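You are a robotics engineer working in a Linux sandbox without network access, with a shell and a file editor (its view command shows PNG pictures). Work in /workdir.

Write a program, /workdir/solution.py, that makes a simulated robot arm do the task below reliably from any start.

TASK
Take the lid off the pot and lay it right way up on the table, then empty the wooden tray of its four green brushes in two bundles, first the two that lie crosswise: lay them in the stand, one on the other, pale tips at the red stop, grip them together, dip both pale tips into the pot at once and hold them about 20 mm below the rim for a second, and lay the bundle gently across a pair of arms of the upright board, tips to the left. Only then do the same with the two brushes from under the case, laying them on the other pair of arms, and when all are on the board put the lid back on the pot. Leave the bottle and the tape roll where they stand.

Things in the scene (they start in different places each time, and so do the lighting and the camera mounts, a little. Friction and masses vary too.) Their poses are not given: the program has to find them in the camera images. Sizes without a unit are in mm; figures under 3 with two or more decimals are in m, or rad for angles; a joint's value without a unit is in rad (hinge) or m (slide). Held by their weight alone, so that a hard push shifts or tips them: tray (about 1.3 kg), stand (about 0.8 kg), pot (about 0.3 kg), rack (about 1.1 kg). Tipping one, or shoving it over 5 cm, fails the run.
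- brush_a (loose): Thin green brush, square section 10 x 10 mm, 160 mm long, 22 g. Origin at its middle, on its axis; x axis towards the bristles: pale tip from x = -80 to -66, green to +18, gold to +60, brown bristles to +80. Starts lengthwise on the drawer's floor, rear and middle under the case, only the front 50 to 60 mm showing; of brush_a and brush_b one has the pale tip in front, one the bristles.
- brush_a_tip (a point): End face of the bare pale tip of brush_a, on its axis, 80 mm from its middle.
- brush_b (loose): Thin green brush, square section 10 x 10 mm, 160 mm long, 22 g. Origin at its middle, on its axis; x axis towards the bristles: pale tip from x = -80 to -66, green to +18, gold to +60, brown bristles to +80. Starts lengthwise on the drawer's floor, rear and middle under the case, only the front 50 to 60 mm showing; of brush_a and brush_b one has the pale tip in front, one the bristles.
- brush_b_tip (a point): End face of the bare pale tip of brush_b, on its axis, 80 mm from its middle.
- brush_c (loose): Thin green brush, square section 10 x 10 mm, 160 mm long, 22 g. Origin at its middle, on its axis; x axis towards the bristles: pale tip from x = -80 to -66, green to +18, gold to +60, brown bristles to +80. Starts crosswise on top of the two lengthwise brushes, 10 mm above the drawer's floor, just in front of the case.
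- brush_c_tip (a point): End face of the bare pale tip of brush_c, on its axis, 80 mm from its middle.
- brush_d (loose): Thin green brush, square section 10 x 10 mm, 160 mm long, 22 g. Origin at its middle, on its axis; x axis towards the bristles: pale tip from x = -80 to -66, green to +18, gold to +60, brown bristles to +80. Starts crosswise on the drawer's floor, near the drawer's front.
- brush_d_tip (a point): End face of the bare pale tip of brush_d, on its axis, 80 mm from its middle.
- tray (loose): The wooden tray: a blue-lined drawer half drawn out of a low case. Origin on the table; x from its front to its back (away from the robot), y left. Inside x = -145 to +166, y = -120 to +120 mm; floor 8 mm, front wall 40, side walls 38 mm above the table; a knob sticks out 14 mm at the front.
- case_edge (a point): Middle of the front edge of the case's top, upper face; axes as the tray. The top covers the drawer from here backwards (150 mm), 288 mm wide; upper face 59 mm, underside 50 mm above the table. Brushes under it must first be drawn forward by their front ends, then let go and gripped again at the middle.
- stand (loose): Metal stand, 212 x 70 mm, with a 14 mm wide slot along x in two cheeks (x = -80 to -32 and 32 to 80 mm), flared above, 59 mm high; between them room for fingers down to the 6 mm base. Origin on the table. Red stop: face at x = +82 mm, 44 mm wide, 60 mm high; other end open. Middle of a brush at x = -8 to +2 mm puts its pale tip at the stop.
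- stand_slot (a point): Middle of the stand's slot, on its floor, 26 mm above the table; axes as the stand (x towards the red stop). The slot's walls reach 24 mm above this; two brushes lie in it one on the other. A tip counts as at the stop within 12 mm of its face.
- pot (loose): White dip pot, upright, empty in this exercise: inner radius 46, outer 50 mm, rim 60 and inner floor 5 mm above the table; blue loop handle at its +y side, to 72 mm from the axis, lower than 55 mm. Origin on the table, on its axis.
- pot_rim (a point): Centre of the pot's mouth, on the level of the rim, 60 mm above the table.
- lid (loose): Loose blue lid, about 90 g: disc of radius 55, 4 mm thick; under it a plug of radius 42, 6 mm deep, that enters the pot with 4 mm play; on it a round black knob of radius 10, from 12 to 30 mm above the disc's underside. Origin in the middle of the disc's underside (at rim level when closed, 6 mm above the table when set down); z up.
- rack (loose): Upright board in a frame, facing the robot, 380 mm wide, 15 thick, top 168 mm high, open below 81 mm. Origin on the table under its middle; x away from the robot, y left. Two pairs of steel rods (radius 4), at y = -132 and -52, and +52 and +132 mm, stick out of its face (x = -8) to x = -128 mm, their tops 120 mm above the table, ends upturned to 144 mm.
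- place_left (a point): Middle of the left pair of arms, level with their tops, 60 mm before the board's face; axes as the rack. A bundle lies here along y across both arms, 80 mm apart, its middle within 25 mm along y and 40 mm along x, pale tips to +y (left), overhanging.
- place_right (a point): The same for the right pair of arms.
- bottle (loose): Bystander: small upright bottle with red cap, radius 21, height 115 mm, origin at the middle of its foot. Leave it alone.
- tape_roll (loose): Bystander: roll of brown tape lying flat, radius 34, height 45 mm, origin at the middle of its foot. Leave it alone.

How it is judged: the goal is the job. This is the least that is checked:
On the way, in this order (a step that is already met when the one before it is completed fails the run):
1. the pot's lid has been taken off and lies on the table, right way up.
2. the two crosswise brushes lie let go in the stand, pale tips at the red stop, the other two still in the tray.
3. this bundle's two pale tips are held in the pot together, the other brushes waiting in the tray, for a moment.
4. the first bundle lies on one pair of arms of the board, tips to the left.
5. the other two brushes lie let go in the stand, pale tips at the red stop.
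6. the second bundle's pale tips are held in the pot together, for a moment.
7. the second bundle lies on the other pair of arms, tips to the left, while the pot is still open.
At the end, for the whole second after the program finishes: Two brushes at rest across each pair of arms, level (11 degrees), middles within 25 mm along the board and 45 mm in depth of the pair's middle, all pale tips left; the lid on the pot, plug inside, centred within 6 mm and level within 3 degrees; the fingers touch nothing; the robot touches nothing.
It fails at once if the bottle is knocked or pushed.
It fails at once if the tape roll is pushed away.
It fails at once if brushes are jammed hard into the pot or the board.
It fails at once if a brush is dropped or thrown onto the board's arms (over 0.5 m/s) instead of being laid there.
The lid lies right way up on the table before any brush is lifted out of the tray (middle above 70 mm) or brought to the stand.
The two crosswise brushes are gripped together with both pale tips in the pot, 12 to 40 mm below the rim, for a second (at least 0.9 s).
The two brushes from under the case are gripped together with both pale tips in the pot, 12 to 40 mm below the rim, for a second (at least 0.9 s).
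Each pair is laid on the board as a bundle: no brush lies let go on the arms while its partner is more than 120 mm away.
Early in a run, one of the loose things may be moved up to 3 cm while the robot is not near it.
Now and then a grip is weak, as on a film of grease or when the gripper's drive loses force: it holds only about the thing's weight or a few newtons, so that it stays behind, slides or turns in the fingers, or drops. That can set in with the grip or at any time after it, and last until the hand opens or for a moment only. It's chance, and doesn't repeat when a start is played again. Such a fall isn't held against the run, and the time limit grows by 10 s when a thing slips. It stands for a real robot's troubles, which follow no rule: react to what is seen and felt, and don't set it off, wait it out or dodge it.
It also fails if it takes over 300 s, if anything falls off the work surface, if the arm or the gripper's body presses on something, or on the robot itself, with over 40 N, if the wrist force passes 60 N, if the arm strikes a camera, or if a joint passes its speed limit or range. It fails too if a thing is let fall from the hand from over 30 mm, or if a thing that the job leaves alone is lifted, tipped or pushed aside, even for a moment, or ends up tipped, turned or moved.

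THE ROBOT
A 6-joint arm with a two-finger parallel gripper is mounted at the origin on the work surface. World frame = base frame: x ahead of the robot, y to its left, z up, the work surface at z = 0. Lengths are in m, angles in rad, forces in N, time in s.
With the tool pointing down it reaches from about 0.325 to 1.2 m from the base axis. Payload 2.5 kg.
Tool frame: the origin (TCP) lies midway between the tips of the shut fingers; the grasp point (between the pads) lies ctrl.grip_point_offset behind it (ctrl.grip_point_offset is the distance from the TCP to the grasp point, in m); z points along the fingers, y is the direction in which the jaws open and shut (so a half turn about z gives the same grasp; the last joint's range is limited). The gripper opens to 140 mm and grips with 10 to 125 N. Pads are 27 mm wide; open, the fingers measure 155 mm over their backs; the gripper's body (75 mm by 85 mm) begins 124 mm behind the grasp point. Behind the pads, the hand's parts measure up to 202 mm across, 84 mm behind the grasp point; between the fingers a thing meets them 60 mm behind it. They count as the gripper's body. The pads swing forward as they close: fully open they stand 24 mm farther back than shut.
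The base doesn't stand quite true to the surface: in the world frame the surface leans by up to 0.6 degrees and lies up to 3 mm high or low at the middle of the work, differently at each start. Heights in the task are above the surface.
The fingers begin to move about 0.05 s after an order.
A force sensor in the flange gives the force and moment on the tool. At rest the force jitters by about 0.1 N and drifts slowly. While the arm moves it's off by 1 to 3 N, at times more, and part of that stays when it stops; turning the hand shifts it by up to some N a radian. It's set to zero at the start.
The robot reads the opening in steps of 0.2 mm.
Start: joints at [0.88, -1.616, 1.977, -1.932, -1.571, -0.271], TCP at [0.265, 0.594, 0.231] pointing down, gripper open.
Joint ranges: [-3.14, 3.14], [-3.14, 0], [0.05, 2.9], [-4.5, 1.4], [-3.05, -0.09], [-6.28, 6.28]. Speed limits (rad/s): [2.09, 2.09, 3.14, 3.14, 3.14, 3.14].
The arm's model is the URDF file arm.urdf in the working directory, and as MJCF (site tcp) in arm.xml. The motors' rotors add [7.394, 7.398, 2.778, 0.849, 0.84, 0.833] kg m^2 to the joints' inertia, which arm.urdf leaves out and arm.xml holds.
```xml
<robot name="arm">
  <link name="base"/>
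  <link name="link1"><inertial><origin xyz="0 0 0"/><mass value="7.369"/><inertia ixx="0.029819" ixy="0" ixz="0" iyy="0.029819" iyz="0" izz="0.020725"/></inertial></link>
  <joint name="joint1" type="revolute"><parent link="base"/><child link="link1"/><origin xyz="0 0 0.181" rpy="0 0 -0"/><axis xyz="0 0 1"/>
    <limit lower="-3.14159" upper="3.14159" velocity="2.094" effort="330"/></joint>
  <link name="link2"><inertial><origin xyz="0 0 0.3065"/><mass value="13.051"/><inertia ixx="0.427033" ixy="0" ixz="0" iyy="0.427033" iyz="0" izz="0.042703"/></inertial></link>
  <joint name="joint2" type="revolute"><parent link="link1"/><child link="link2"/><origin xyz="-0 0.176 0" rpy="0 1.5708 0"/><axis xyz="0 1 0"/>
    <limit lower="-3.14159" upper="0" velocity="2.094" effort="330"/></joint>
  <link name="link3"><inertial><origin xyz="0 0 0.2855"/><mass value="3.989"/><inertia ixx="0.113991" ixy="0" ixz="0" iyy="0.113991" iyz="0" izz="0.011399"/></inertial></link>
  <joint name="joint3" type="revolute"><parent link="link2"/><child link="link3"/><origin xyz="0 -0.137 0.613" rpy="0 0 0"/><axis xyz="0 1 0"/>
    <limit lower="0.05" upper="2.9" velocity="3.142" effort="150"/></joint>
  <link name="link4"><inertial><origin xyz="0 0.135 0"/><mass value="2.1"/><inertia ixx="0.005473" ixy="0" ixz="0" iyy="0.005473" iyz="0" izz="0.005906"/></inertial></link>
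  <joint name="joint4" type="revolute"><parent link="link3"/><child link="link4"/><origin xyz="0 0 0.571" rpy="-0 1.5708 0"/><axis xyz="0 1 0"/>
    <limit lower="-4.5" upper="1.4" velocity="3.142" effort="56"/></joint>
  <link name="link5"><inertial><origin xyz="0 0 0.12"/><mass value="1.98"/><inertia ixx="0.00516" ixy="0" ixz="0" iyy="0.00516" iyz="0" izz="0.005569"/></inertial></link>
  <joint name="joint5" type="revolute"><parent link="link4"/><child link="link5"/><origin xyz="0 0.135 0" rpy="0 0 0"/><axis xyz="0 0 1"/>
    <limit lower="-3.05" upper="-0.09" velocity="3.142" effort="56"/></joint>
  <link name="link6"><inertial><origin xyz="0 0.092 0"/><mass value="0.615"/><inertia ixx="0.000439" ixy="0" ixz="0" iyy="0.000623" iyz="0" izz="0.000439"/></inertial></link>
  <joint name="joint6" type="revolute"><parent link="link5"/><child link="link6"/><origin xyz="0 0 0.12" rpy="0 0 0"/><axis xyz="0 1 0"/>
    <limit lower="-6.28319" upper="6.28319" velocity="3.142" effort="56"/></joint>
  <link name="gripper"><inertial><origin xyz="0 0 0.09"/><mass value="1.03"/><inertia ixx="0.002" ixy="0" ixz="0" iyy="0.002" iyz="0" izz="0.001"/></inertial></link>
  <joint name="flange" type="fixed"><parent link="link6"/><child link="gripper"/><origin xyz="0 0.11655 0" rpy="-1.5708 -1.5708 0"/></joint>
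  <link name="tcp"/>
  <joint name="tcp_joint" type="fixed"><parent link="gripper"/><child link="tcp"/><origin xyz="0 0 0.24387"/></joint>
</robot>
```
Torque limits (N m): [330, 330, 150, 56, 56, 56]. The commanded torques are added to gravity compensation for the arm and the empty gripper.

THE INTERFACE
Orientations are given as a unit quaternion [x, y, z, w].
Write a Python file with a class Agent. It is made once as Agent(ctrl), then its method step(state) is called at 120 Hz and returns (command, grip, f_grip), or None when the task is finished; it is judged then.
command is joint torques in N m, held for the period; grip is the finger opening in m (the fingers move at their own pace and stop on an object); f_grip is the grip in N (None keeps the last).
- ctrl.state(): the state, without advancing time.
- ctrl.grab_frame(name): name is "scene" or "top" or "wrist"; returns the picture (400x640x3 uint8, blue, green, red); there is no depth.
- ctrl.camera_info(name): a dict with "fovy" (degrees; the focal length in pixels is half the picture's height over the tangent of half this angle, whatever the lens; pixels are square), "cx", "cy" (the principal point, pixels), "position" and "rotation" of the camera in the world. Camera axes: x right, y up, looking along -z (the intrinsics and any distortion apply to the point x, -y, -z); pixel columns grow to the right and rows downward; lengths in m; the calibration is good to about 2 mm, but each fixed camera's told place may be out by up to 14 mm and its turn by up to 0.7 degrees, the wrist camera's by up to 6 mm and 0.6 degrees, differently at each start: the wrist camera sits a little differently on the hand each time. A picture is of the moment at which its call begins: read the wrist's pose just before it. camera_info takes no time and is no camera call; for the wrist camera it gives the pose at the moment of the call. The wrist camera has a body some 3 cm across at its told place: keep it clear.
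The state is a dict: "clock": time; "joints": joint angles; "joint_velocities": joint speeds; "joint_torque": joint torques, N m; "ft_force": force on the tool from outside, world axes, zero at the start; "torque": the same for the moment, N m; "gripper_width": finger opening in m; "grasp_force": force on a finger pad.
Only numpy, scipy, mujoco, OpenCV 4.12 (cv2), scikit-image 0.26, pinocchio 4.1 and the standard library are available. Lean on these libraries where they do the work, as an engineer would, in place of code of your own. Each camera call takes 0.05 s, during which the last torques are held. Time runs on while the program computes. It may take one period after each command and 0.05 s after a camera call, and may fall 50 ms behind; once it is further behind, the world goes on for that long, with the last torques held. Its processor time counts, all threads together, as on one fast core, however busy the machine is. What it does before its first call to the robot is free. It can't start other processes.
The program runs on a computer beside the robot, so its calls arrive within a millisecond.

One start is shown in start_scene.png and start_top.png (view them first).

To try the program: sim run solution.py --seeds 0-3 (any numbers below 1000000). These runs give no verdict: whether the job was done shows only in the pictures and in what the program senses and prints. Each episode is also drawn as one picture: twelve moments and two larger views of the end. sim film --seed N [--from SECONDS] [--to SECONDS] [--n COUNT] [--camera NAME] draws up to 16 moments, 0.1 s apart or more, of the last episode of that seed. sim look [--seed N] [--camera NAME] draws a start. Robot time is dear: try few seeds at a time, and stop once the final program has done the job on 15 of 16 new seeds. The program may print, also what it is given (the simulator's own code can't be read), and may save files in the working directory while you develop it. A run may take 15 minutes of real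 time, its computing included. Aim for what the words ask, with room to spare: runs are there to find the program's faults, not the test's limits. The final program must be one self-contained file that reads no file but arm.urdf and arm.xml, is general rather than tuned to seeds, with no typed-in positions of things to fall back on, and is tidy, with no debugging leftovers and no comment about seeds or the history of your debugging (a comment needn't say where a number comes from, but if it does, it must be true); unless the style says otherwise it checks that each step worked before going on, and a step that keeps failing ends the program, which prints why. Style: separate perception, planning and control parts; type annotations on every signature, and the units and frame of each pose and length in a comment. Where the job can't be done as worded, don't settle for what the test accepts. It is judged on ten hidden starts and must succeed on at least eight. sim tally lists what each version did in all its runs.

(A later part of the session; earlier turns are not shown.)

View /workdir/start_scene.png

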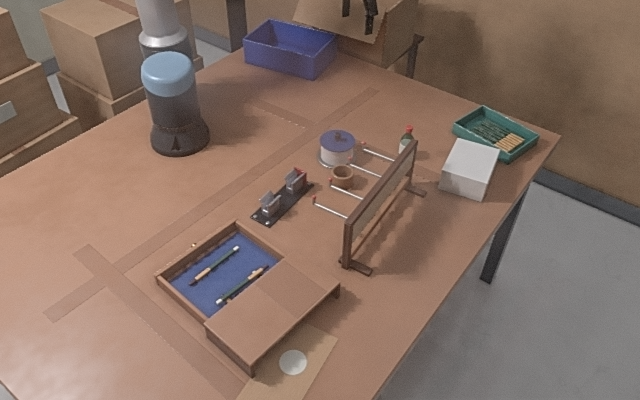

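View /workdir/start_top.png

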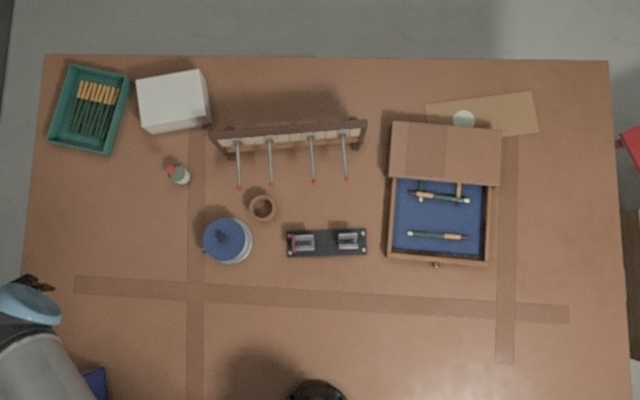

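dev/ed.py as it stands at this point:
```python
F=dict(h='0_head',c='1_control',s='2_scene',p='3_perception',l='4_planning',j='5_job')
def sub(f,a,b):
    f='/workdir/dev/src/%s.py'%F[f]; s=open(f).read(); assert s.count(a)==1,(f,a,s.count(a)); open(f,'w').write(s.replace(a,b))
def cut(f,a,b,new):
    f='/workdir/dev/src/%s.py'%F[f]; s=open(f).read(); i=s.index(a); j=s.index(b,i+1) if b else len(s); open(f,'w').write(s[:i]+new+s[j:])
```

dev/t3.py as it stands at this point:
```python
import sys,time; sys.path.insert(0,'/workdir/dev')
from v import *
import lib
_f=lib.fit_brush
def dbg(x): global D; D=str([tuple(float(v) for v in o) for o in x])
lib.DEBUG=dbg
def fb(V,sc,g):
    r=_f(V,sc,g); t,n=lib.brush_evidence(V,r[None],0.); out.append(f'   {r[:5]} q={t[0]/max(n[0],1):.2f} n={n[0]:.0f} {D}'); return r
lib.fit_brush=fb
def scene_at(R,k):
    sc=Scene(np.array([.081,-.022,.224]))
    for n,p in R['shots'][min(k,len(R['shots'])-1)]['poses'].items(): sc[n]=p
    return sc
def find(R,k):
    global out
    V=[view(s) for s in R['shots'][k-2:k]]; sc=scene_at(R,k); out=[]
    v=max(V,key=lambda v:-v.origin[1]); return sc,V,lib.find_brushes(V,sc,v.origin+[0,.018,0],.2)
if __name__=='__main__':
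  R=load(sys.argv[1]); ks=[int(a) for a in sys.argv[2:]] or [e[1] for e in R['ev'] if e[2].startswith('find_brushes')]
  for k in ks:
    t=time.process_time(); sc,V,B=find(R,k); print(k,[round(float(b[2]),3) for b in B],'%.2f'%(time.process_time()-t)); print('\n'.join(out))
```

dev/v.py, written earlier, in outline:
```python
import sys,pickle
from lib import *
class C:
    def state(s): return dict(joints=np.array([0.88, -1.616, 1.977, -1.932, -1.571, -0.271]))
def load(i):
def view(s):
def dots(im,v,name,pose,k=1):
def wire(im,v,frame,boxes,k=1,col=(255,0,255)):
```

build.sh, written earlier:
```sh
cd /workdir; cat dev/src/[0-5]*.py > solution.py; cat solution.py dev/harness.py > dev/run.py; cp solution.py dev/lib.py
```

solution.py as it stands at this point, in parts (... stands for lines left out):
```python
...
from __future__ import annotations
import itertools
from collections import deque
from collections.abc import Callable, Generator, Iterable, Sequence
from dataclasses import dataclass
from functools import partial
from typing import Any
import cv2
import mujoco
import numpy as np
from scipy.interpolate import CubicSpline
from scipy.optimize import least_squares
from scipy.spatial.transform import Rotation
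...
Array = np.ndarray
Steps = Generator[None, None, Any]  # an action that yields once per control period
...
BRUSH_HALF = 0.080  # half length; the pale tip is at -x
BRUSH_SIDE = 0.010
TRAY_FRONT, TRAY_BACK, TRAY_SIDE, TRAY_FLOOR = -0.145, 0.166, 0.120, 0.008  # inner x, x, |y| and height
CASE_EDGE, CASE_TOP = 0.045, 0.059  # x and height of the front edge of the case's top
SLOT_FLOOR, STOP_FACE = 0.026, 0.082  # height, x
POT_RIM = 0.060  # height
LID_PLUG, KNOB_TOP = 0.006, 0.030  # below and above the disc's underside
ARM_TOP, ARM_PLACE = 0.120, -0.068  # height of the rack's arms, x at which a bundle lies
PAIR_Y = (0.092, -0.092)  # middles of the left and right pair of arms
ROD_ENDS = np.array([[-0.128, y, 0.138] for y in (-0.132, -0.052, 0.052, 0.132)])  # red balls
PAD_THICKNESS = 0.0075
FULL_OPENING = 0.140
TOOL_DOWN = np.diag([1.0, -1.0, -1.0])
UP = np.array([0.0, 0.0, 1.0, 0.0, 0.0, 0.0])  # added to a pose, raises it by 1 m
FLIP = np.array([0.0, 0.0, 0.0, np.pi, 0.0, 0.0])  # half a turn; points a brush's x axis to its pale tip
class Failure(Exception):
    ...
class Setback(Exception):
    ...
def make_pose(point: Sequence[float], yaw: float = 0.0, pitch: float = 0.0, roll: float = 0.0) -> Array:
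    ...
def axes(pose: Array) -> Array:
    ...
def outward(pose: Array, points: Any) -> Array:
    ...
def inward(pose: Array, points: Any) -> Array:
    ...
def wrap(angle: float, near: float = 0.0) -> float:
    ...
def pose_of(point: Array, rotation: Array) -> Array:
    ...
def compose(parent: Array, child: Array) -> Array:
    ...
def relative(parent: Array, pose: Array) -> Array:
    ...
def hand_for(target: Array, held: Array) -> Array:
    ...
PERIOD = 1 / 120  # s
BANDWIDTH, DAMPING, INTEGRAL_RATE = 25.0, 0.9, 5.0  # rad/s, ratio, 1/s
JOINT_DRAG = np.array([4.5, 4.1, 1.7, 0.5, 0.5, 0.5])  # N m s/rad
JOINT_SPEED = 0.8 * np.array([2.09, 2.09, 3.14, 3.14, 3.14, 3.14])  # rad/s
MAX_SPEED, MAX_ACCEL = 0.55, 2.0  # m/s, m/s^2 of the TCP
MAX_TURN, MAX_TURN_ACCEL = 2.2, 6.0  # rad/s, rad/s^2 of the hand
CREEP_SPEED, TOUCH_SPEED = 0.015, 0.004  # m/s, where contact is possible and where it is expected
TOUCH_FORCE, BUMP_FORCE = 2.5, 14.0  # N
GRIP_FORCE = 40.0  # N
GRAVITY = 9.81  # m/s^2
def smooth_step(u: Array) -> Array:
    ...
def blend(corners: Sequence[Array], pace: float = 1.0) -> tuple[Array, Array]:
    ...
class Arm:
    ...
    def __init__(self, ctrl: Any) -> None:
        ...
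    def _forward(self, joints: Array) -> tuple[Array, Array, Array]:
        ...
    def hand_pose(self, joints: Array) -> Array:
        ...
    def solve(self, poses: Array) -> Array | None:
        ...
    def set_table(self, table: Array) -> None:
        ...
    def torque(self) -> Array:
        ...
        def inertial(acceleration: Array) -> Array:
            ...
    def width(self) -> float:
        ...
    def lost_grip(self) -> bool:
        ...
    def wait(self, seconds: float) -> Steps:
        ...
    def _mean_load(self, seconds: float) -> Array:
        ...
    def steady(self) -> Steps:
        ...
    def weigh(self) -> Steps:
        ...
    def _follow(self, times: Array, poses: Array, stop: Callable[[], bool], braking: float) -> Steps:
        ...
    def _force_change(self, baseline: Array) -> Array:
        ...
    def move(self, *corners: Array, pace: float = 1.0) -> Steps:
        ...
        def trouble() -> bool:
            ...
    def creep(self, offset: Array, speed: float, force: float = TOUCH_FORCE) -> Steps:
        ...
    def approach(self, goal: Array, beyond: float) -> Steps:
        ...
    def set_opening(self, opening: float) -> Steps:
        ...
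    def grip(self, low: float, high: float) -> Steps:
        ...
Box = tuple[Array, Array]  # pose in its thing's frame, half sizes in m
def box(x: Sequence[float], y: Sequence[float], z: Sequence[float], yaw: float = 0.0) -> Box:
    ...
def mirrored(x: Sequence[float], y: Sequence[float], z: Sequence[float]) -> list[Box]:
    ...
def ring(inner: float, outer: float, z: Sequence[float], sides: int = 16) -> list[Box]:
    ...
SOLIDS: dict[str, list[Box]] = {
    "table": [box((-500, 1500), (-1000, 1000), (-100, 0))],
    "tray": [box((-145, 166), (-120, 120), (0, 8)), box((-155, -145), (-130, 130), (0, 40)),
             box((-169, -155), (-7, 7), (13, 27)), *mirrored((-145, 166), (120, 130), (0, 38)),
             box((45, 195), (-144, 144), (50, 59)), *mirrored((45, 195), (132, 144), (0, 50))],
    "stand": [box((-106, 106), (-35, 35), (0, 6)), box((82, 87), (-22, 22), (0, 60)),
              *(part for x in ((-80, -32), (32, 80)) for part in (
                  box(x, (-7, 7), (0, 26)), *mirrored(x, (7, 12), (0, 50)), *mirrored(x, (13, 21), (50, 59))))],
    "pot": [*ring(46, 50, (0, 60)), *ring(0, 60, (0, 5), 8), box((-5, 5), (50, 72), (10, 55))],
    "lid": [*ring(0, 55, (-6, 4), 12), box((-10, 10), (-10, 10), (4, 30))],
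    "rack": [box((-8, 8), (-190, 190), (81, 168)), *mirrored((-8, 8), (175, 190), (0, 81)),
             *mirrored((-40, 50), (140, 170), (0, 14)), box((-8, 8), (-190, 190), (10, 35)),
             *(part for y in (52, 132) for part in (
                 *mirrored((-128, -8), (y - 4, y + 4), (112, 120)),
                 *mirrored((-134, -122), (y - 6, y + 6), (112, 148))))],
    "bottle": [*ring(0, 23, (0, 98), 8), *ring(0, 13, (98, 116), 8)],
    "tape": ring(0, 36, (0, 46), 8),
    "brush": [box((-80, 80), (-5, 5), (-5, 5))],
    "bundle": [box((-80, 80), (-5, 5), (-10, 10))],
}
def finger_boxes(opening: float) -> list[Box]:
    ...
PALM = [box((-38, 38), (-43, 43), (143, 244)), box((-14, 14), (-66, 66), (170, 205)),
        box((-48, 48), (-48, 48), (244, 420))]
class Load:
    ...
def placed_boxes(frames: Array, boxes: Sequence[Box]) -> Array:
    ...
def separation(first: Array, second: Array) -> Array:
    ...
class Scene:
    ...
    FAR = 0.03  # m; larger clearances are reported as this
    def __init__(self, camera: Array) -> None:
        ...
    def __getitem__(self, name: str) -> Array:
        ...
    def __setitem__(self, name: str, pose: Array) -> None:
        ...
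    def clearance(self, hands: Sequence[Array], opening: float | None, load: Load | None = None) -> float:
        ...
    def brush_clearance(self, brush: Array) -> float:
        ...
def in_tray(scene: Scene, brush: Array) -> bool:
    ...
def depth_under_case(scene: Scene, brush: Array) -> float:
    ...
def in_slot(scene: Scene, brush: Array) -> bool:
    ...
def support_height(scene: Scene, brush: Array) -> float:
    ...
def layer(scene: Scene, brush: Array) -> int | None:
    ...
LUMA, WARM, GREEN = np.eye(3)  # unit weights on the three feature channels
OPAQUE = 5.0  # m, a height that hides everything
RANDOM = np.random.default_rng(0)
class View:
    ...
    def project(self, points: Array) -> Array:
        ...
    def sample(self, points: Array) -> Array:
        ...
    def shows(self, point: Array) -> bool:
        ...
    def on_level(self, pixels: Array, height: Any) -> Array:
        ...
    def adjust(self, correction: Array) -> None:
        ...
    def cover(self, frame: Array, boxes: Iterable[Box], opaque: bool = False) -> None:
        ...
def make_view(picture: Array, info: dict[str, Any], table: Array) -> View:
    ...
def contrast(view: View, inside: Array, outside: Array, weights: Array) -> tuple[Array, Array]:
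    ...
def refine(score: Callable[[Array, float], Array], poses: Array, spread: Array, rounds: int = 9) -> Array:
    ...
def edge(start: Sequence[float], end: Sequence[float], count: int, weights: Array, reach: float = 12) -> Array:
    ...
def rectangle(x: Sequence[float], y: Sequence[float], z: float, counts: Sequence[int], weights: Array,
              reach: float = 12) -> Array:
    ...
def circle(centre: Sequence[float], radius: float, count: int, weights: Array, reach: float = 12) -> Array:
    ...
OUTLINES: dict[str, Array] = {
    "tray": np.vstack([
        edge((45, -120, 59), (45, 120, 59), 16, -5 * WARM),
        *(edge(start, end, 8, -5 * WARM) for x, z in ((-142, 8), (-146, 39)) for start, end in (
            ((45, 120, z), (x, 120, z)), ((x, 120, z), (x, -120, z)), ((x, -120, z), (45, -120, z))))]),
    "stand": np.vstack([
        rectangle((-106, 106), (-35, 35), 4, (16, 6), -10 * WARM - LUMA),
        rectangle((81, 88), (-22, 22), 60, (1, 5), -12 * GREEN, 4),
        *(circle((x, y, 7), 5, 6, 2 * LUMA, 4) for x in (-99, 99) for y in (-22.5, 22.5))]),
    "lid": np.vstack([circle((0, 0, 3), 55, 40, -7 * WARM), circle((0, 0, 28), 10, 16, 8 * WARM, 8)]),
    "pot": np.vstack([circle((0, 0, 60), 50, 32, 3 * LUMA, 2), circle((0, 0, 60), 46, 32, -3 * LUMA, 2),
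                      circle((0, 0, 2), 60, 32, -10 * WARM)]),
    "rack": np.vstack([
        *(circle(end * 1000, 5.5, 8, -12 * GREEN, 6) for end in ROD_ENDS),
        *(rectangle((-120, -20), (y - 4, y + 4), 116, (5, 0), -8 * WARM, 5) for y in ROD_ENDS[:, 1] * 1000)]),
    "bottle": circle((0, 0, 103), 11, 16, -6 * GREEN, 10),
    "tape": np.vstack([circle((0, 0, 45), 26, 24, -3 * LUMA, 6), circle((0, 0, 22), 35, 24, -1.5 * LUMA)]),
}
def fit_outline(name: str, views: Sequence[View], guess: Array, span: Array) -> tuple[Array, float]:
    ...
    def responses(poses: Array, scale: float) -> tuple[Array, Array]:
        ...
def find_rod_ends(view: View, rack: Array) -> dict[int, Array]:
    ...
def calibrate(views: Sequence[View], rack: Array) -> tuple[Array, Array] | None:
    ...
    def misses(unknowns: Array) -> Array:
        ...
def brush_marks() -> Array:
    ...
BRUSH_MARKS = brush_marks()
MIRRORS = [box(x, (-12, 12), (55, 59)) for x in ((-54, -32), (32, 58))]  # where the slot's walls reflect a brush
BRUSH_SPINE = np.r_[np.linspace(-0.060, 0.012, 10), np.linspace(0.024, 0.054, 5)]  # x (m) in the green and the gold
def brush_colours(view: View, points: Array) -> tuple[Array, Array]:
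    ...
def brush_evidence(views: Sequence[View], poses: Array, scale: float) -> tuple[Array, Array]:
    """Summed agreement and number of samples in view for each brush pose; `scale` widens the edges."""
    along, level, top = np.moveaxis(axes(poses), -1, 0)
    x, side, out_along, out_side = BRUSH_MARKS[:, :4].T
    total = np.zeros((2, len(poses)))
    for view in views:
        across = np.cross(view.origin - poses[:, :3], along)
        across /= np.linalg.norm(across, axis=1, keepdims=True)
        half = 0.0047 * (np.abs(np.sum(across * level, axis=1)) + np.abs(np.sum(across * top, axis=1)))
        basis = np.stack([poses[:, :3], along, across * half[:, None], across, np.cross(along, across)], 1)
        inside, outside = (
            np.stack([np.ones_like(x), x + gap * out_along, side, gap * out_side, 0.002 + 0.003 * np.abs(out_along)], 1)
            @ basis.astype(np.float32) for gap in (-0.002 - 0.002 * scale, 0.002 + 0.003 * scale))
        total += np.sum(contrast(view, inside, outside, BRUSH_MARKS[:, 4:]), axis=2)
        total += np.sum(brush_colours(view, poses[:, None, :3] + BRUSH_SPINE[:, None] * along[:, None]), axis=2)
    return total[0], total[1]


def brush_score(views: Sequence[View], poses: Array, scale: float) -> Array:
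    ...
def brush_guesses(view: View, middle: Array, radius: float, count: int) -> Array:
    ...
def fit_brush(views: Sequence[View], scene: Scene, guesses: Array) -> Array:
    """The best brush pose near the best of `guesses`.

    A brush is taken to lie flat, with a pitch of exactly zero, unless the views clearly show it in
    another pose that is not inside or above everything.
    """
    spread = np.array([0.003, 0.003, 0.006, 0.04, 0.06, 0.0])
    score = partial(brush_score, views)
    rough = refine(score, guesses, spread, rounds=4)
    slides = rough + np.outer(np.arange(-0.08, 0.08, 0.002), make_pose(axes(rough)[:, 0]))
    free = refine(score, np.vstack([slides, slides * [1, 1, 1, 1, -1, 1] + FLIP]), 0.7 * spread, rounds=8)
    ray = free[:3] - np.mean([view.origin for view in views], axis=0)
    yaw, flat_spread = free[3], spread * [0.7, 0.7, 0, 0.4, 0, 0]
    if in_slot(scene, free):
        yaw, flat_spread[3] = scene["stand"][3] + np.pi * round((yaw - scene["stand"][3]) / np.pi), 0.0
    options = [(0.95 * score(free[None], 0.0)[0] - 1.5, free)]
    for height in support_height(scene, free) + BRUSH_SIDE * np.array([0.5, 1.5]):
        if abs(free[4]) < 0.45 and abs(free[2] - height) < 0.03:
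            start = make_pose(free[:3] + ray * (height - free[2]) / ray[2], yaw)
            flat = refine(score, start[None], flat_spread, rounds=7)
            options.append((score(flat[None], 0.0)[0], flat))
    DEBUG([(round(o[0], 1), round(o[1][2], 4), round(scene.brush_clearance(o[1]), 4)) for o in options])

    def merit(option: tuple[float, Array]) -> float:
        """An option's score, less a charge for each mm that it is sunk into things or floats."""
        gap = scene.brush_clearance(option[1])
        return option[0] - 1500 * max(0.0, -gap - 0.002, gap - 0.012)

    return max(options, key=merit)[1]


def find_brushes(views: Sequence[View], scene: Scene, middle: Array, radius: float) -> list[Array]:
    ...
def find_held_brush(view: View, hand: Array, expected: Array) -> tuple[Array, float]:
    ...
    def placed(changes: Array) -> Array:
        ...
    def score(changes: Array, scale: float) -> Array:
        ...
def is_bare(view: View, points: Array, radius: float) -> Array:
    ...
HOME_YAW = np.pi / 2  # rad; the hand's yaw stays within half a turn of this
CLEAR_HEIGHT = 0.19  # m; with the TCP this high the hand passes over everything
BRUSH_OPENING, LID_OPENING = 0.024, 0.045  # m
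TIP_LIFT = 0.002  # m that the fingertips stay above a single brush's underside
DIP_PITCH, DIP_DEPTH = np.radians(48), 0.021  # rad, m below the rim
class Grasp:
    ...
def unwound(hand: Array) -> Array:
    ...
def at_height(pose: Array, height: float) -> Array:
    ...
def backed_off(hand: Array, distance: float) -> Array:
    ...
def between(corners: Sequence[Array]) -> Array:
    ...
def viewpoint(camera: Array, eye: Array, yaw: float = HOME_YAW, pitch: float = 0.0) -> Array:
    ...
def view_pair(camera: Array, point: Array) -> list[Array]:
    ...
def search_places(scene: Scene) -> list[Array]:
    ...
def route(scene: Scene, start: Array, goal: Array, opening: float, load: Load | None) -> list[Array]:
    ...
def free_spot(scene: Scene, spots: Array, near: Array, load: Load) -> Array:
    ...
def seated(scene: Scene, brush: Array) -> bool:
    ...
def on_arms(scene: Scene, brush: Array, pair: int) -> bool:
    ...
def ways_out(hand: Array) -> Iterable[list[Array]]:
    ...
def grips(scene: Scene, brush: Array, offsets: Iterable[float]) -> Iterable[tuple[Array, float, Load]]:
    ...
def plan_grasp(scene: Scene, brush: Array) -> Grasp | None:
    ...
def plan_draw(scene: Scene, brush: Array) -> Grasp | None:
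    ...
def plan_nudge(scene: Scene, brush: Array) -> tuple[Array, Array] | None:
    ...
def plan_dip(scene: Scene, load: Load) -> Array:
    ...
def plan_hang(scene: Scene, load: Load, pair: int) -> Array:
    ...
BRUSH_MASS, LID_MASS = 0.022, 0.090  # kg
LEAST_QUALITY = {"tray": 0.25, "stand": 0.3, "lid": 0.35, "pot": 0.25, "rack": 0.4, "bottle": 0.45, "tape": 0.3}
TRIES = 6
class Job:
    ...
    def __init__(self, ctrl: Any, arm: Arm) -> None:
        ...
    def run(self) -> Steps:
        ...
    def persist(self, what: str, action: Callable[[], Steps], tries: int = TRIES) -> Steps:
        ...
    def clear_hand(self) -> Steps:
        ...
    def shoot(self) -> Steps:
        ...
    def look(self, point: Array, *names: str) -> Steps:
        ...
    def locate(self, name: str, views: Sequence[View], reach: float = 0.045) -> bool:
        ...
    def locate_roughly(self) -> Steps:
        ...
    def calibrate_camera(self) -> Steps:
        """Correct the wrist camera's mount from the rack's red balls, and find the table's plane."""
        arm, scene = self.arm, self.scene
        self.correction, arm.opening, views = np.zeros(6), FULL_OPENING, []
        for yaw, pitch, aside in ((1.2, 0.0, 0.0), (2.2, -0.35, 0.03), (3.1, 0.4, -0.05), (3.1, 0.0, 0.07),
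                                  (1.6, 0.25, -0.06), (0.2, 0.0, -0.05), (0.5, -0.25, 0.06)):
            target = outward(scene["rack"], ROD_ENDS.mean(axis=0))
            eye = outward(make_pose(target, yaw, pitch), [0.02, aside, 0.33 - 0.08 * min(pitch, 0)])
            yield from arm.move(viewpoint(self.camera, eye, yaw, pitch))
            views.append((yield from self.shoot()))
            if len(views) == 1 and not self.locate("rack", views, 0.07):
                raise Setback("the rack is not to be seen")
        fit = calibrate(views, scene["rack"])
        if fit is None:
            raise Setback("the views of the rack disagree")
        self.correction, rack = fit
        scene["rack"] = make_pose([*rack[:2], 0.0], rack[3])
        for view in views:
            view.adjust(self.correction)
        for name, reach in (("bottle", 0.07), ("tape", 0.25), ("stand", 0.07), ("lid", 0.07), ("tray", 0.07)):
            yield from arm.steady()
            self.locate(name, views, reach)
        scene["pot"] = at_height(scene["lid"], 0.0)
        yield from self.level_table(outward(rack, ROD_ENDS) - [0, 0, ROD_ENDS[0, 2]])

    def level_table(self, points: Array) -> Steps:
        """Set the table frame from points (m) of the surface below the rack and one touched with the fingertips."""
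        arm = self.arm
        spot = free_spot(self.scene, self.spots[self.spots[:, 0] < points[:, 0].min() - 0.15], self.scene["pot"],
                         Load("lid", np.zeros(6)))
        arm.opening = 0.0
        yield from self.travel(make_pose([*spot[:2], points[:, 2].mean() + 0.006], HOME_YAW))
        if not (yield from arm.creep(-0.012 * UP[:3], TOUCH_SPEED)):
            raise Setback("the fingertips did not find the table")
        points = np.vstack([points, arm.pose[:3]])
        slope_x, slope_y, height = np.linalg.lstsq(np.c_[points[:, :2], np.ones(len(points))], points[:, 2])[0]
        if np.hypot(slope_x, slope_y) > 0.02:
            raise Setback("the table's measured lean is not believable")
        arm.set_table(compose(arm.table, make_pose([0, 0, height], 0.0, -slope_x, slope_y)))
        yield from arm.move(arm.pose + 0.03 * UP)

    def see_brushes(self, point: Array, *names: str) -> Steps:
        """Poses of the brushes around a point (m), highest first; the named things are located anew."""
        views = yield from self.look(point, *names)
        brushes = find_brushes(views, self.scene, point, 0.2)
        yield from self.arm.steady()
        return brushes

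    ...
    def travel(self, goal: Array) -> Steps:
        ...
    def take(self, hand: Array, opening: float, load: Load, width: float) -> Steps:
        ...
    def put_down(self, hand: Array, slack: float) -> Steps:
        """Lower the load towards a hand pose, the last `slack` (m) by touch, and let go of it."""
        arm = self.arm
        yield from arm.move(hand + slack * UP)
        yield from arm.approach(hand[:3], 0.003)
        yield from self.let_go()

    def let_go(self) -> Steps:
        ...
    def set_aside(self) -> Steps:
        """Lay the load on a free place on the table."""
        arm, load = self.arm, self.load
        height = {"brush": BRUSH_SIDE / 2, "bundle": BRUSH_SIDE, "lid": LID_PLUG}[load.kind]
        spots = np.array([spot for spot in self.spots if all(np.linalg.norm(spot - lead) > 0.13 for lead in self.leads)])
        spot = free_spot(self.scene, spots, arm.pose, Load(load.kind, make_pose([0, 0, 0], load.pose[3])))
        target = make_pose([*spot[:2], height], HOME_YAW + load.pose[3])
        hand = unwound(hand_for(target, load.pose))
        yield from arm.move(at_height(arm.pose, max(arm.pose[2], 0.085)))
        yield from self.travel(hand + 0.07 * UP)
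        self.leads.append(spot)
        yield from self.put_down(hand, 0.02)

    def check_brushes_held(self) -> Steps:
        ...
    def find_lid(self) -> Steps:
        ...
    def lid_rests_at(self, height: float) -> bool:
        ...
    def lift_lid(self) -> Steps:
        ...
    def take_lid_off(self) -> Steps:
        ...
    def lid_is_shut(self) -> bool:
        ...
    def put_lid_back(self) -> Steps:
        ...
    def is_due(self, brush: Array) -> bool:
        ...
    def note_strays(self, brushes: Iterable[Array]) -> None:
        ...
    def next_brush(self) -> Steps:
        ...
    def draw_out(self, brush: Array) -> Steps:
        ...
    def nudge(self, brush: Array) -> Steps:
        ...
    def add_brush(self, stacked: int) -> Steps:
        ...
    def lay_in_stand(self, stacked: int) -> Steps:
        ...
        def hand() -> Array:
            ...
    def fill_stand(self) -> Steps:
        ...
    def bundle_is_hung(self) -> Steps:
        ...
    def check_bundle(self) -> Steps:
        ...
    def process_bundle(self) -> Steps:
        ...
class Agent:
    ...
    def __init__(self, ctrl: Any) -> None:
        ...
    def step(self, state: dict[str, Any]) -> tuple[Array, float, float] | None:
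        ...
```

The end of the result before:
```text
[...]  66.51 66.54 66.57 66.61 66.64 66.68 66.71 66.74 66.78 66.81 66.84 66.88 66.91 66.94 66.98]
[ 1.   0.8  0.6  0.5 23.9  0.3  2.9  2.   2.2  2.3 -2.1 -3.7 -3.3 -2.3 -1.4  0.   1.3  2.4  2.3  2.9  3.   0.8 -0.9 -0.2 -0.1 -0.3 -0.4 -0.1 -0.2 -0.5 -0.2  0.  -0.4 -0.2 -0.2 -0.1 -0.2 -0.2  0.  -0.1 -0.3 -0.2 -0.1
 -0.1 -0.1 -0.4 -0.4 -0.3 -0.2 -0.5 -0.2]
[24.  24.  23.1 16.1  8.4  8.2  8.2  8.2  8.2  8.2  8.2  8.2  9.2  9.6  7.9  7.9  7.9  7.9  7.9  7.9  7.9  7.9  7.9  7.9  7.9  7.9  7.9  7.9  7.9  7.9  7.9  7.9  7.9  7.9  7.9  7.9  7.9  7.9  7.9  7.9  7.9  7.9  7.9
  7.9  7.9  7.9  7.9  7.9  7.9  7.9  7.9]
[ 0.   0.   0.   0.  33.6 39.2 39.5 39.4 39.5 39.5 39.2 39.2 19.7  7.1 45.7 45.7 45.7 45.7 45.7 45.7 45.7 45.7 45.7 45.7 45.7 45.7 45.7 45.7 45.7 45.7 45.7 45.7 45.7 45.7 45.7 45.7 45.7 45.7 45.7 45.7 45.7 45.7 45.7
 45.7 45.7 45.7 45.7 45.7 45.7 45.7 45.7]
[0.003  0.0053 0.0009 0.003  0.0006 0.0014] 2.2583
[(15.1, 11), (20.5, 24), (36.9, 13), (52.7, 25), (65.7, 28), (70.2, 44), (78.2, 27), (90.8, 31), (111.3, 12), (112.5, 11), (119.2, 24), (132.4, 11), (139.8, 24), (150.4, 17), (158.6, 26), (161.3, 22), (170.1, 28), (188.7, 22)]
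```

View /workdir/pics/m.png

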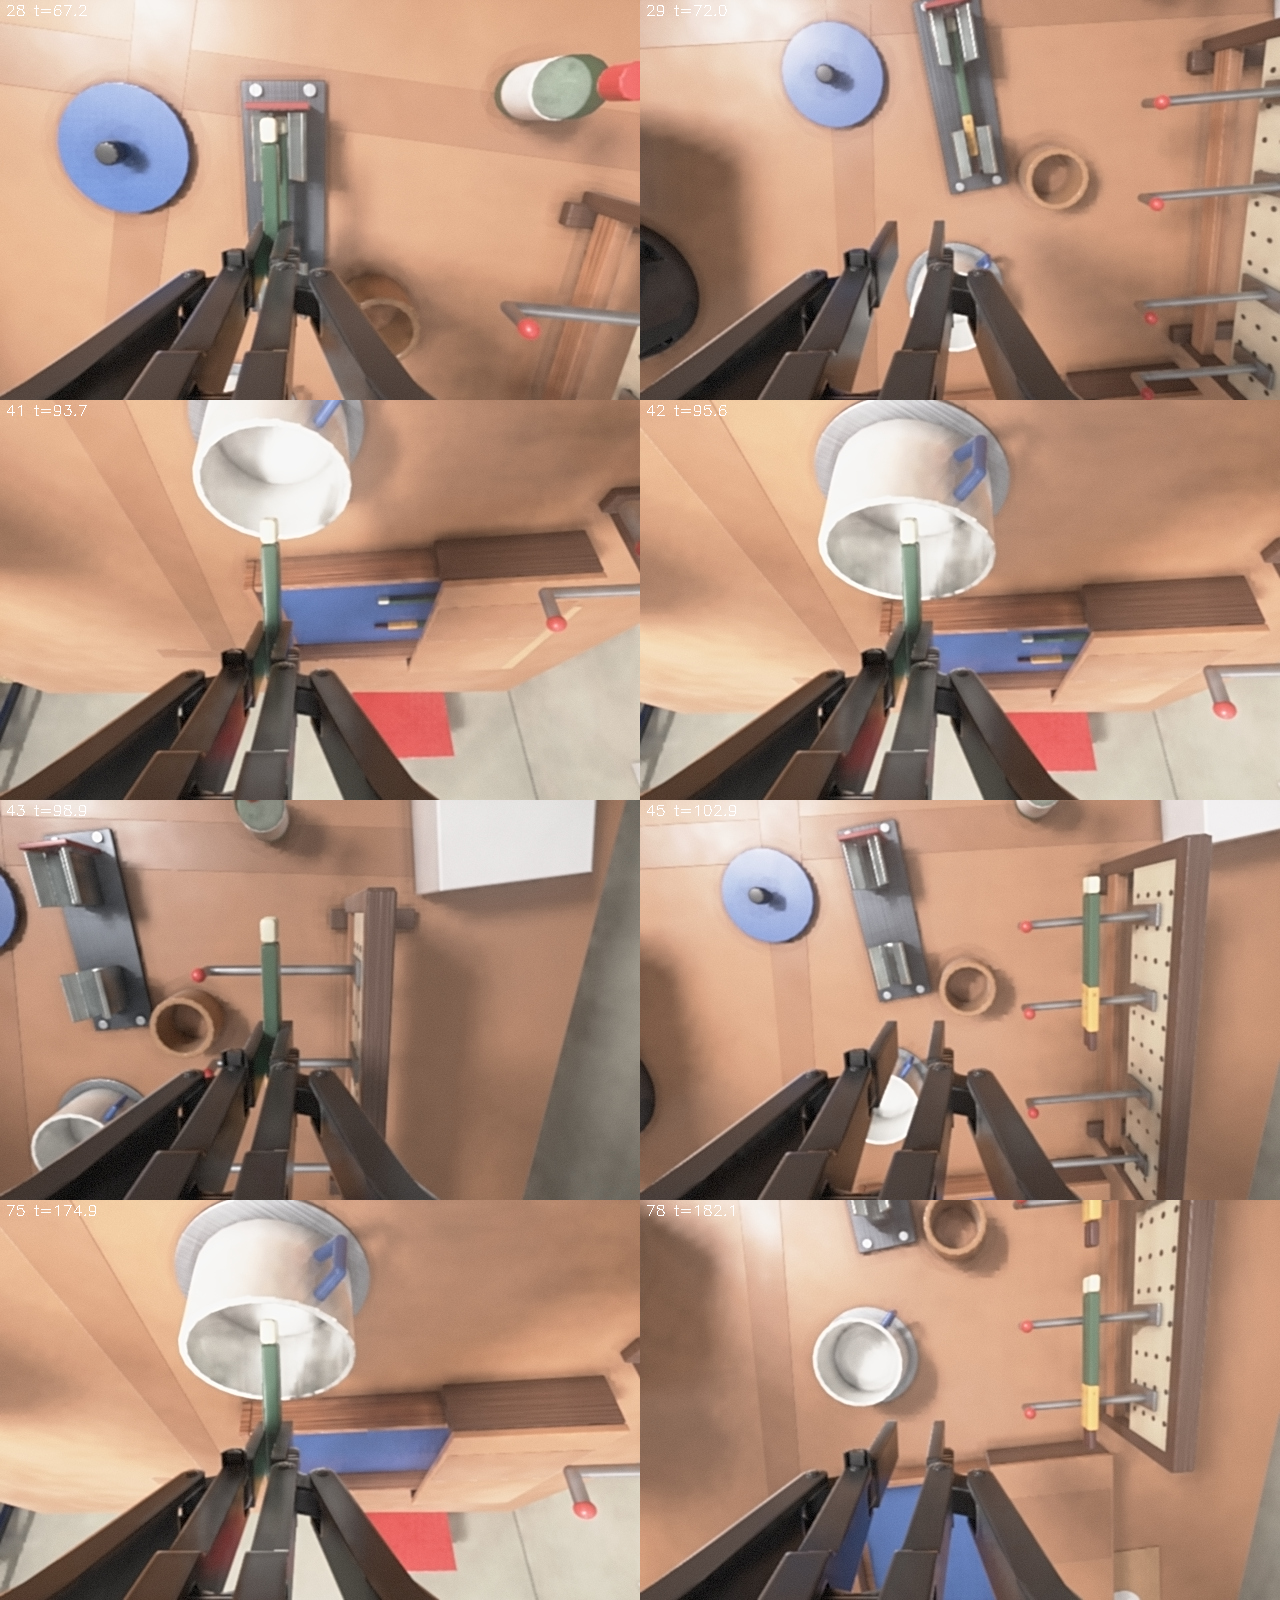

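```bash
cd /workdir; python3 - <<'EOF'
import sys; sys.path.insert(0,'dev')
from ed import *
sub('p','''        inside, outside = (
            np.stack([np.ones_like(x), x + gap * out_along, side, gap * out_side, 0.002 + 0.003 * np.abs(out_along)], 1)
            @ basis.astype(np.float32) for gap in (-0.002 - 0.002 * scale, 0.002 + 0.003 * scale))''','''        blur = min(0.002, 1.8 * float(np.linalg.norm(view.origin - poses[0, :3])) / view.focal)  # m
        inside, outside = (
            np.stack([np.ones_like(x), x + gap * out_along, side, gap * out_side, 0.002 + 0.003 * np.abs(out_along)], 1)
            @ basis.astype(np.float32) for gap in (-blur - 0.002 * scale, blur + 0.003 * scale))''')
sub('p','''    options = [(0.95 * score(free[None], 0.0)[0] - 1.5, free)]
''','''    trust = 0.7 if in_slot(scene, free) and abs(free[4]) < 0.12 else 0.95  # the slot's walls mislead
    options = [(trust * score(free[None], 0.0)[0] - 1.5, free)]
''')
cut('j','    def level_table','    def see_brushes','''    def level_table(self, far: Array) -> Steps:
        """Set the table frame from the point `far` (m) on the surface and two touched with the fingertips."""
        arm, scene = self.arm, self.scene
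        points, spots = [far], self.spots[self.spots[:, 0] < far[0] - 0.2]
        arm.opening = 0.0
        for side in (-0.42, 0.15):
            spot = free_spot(scene, spots, far + [-0.3, side, 0], Load("lid", np.zeros(6)))
            yield from self.travel(make_pose([*spot[:2], far[2] + 0.008], HOME_YAW))
            if not (yield from arm.creep(-0.016 * UP[:3], 1.5 * TOUCH_SPEED)):
                raise Setback("the fingertips did not find the table")
            points.append(arm.pose[:3])
            yield from arm.move(arm.pose + 0.02 * UP)
        x, y, z = np.transpose(points)
        slope_x, slope_y, height = np.linalg.lstsq(np.c_[x, y, np.ones(3)], z)[0]
        if np.hypot(slope_x, slope_y) > 0.02:
            raise Setback("the table's measured lean is not believable")
        arm.set_table(compose(arm.table, make_pose([0, 0, height], 0.0, -slope_x, slope_y)))

''')
sub('j','self.level_table(outward(rack, ROD_ENDS) - [0, 0, ROD_ENDS[0, 2]])','self.level_table(outward(rack, ROD_ENDS).mean(axis=0) - [0, 0, ROD_ENDS[0, 2]])')
sub('j','''        hand = unwound(hand_for(target, load.pose))
        yield from arm.move(at''','''        hand = unwound(hand_for(target, load.pose))
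        hand[2] = max(hand[2], 0.002)
        yield from arm.move(at''')
sub('j','''        yield from arm.approach(hand[:3], 0.003)
''','''        yield from arm.approach(hand[:3], min(0.003, hand[2] - 0.001))
''')
EOF
sh dev/build.sh; OPENBLAS_NUM_THREADS=1 python3 dev/t3.py 49834 62 64 46 && python3 - <<'EOF'
import sys; sys.path.insert(0,'dev')
from v import *
R=load(49834)
for t,k,e in R['ev']:
    if e.startswith('find_held'):
        v=view(R['shots'][k-1]); ex=make_pose([0,0,.019 if R['shots'][k-1]['w']>.008 and R['shots'][k-1]['w']<.009 else .003],np.pi)
        print(k,[ (relative(ex,r[0])[[0,4]],round(r[1],2)) for r in (find_held_brush(v,v.hand,ex) for i in range(2))])
EOF
```

```text
62 [0.041, 0.031] 0.41
   [ 0.436   0.2314  0.041  -1.3874  0.    ] q=0.75 n=101 [(41.1, 0.0457, -0.0004), (40.8, 0.031, 0.0), (55.3, 0.041, 0.002)]
   [ 0.4335  0.21    0.0211  1.5567 -0.153 ] q=0.64 n=20 [(7.0, 0.0211, -0.0089), (3.3, 0.005, -0.01), (6.2, 0.015, -0.011)]
64 [0.041, 0.031] 0.46
   [ 0.4359  0.2314  0.041  -1.3874  0.    ] q=0.76 n=100 [(39.9, 0.0471, -0.0004), (40.8, 0.031, 0.0), (55.5, 0.041, 0.0018)]
   [ 0.4322  0.2096  0.0209  1.5682 -0.1688] q=0.67 n=20 [(7.4, 0.0209, -0.0077), (2.6, 0.005, -0.01), (6.4, 0.015, -0.0117)]
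46 [0.135, 0.125] 0.35
   [ 0.6455  0.1881  0.135  -1.4854  0.    ] q=0.75 n=140 [(73.0, 0.1334, 0.0074), (61.6, 0.125, 0.0), (77.3, 0.135, 0.01)]
17 [(array([-0.0009,  0.0013]), 0.86), (array([-0.0009,  0.0009]), 0.86)]
22 [(array([-0.0007,  0.0203]), 0.74), (array([-0.0007,  0.0048]), 0.74)]
29 [(array([-0.0037,  0.2544]), 0.65), (array([-0.0037,  0.2543]), 0.65)]
34 [(array([-0.0011,  0.0825]), 0.73), (array([-0.0012,  0.0806]), 0.73)]
41 [(array([-0.0003,  0.0018]), 0.84), (array([-0.0003,  0.0023]), 0.84)]
42 [(array([ 0.0011, -0.0015]), 0.57), (array([ 0.001 , -0.0006]), 0.57)]
43 [(array([ 0.0012, -0.0003]), 0.54), (array([ 0.0012, -0.0001]), 0.54)]
44 [(array([-0.0005,  0.0372]), 0.7), (array([-0.0007,  0.0359]), 0.7)]
53 [(array([-0.0007,  0.02  ]), 0.86), (array([-0.0007,  0.0092]), 0.86)]
60 [(array([-0.0012,  0.0206]), 0.72), (array([-0.0011,  0.0159]), 0.72)]
67 [(array([-0.0011,  0.0697]), 0.7), (array([-0.0013,  0.0779]), 0.7)]
74 [(array([-0.0005,  0.001 ]), 0.85), (array([-0.0004,  0.0018]), 0.85)]
75 [(array([0.001 , 0.0007]), 0.56), (array([0.001 , 0.0011]), 0.56)]
76 [(array([0.001, 0.   ]), 0.52), (array([0.001 , 0.0011]), 0.52)]
77 [(array([-0.0005,  0.0431]), 0.67), (array([-0.0005,  0.0415]), 0.67)]
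```

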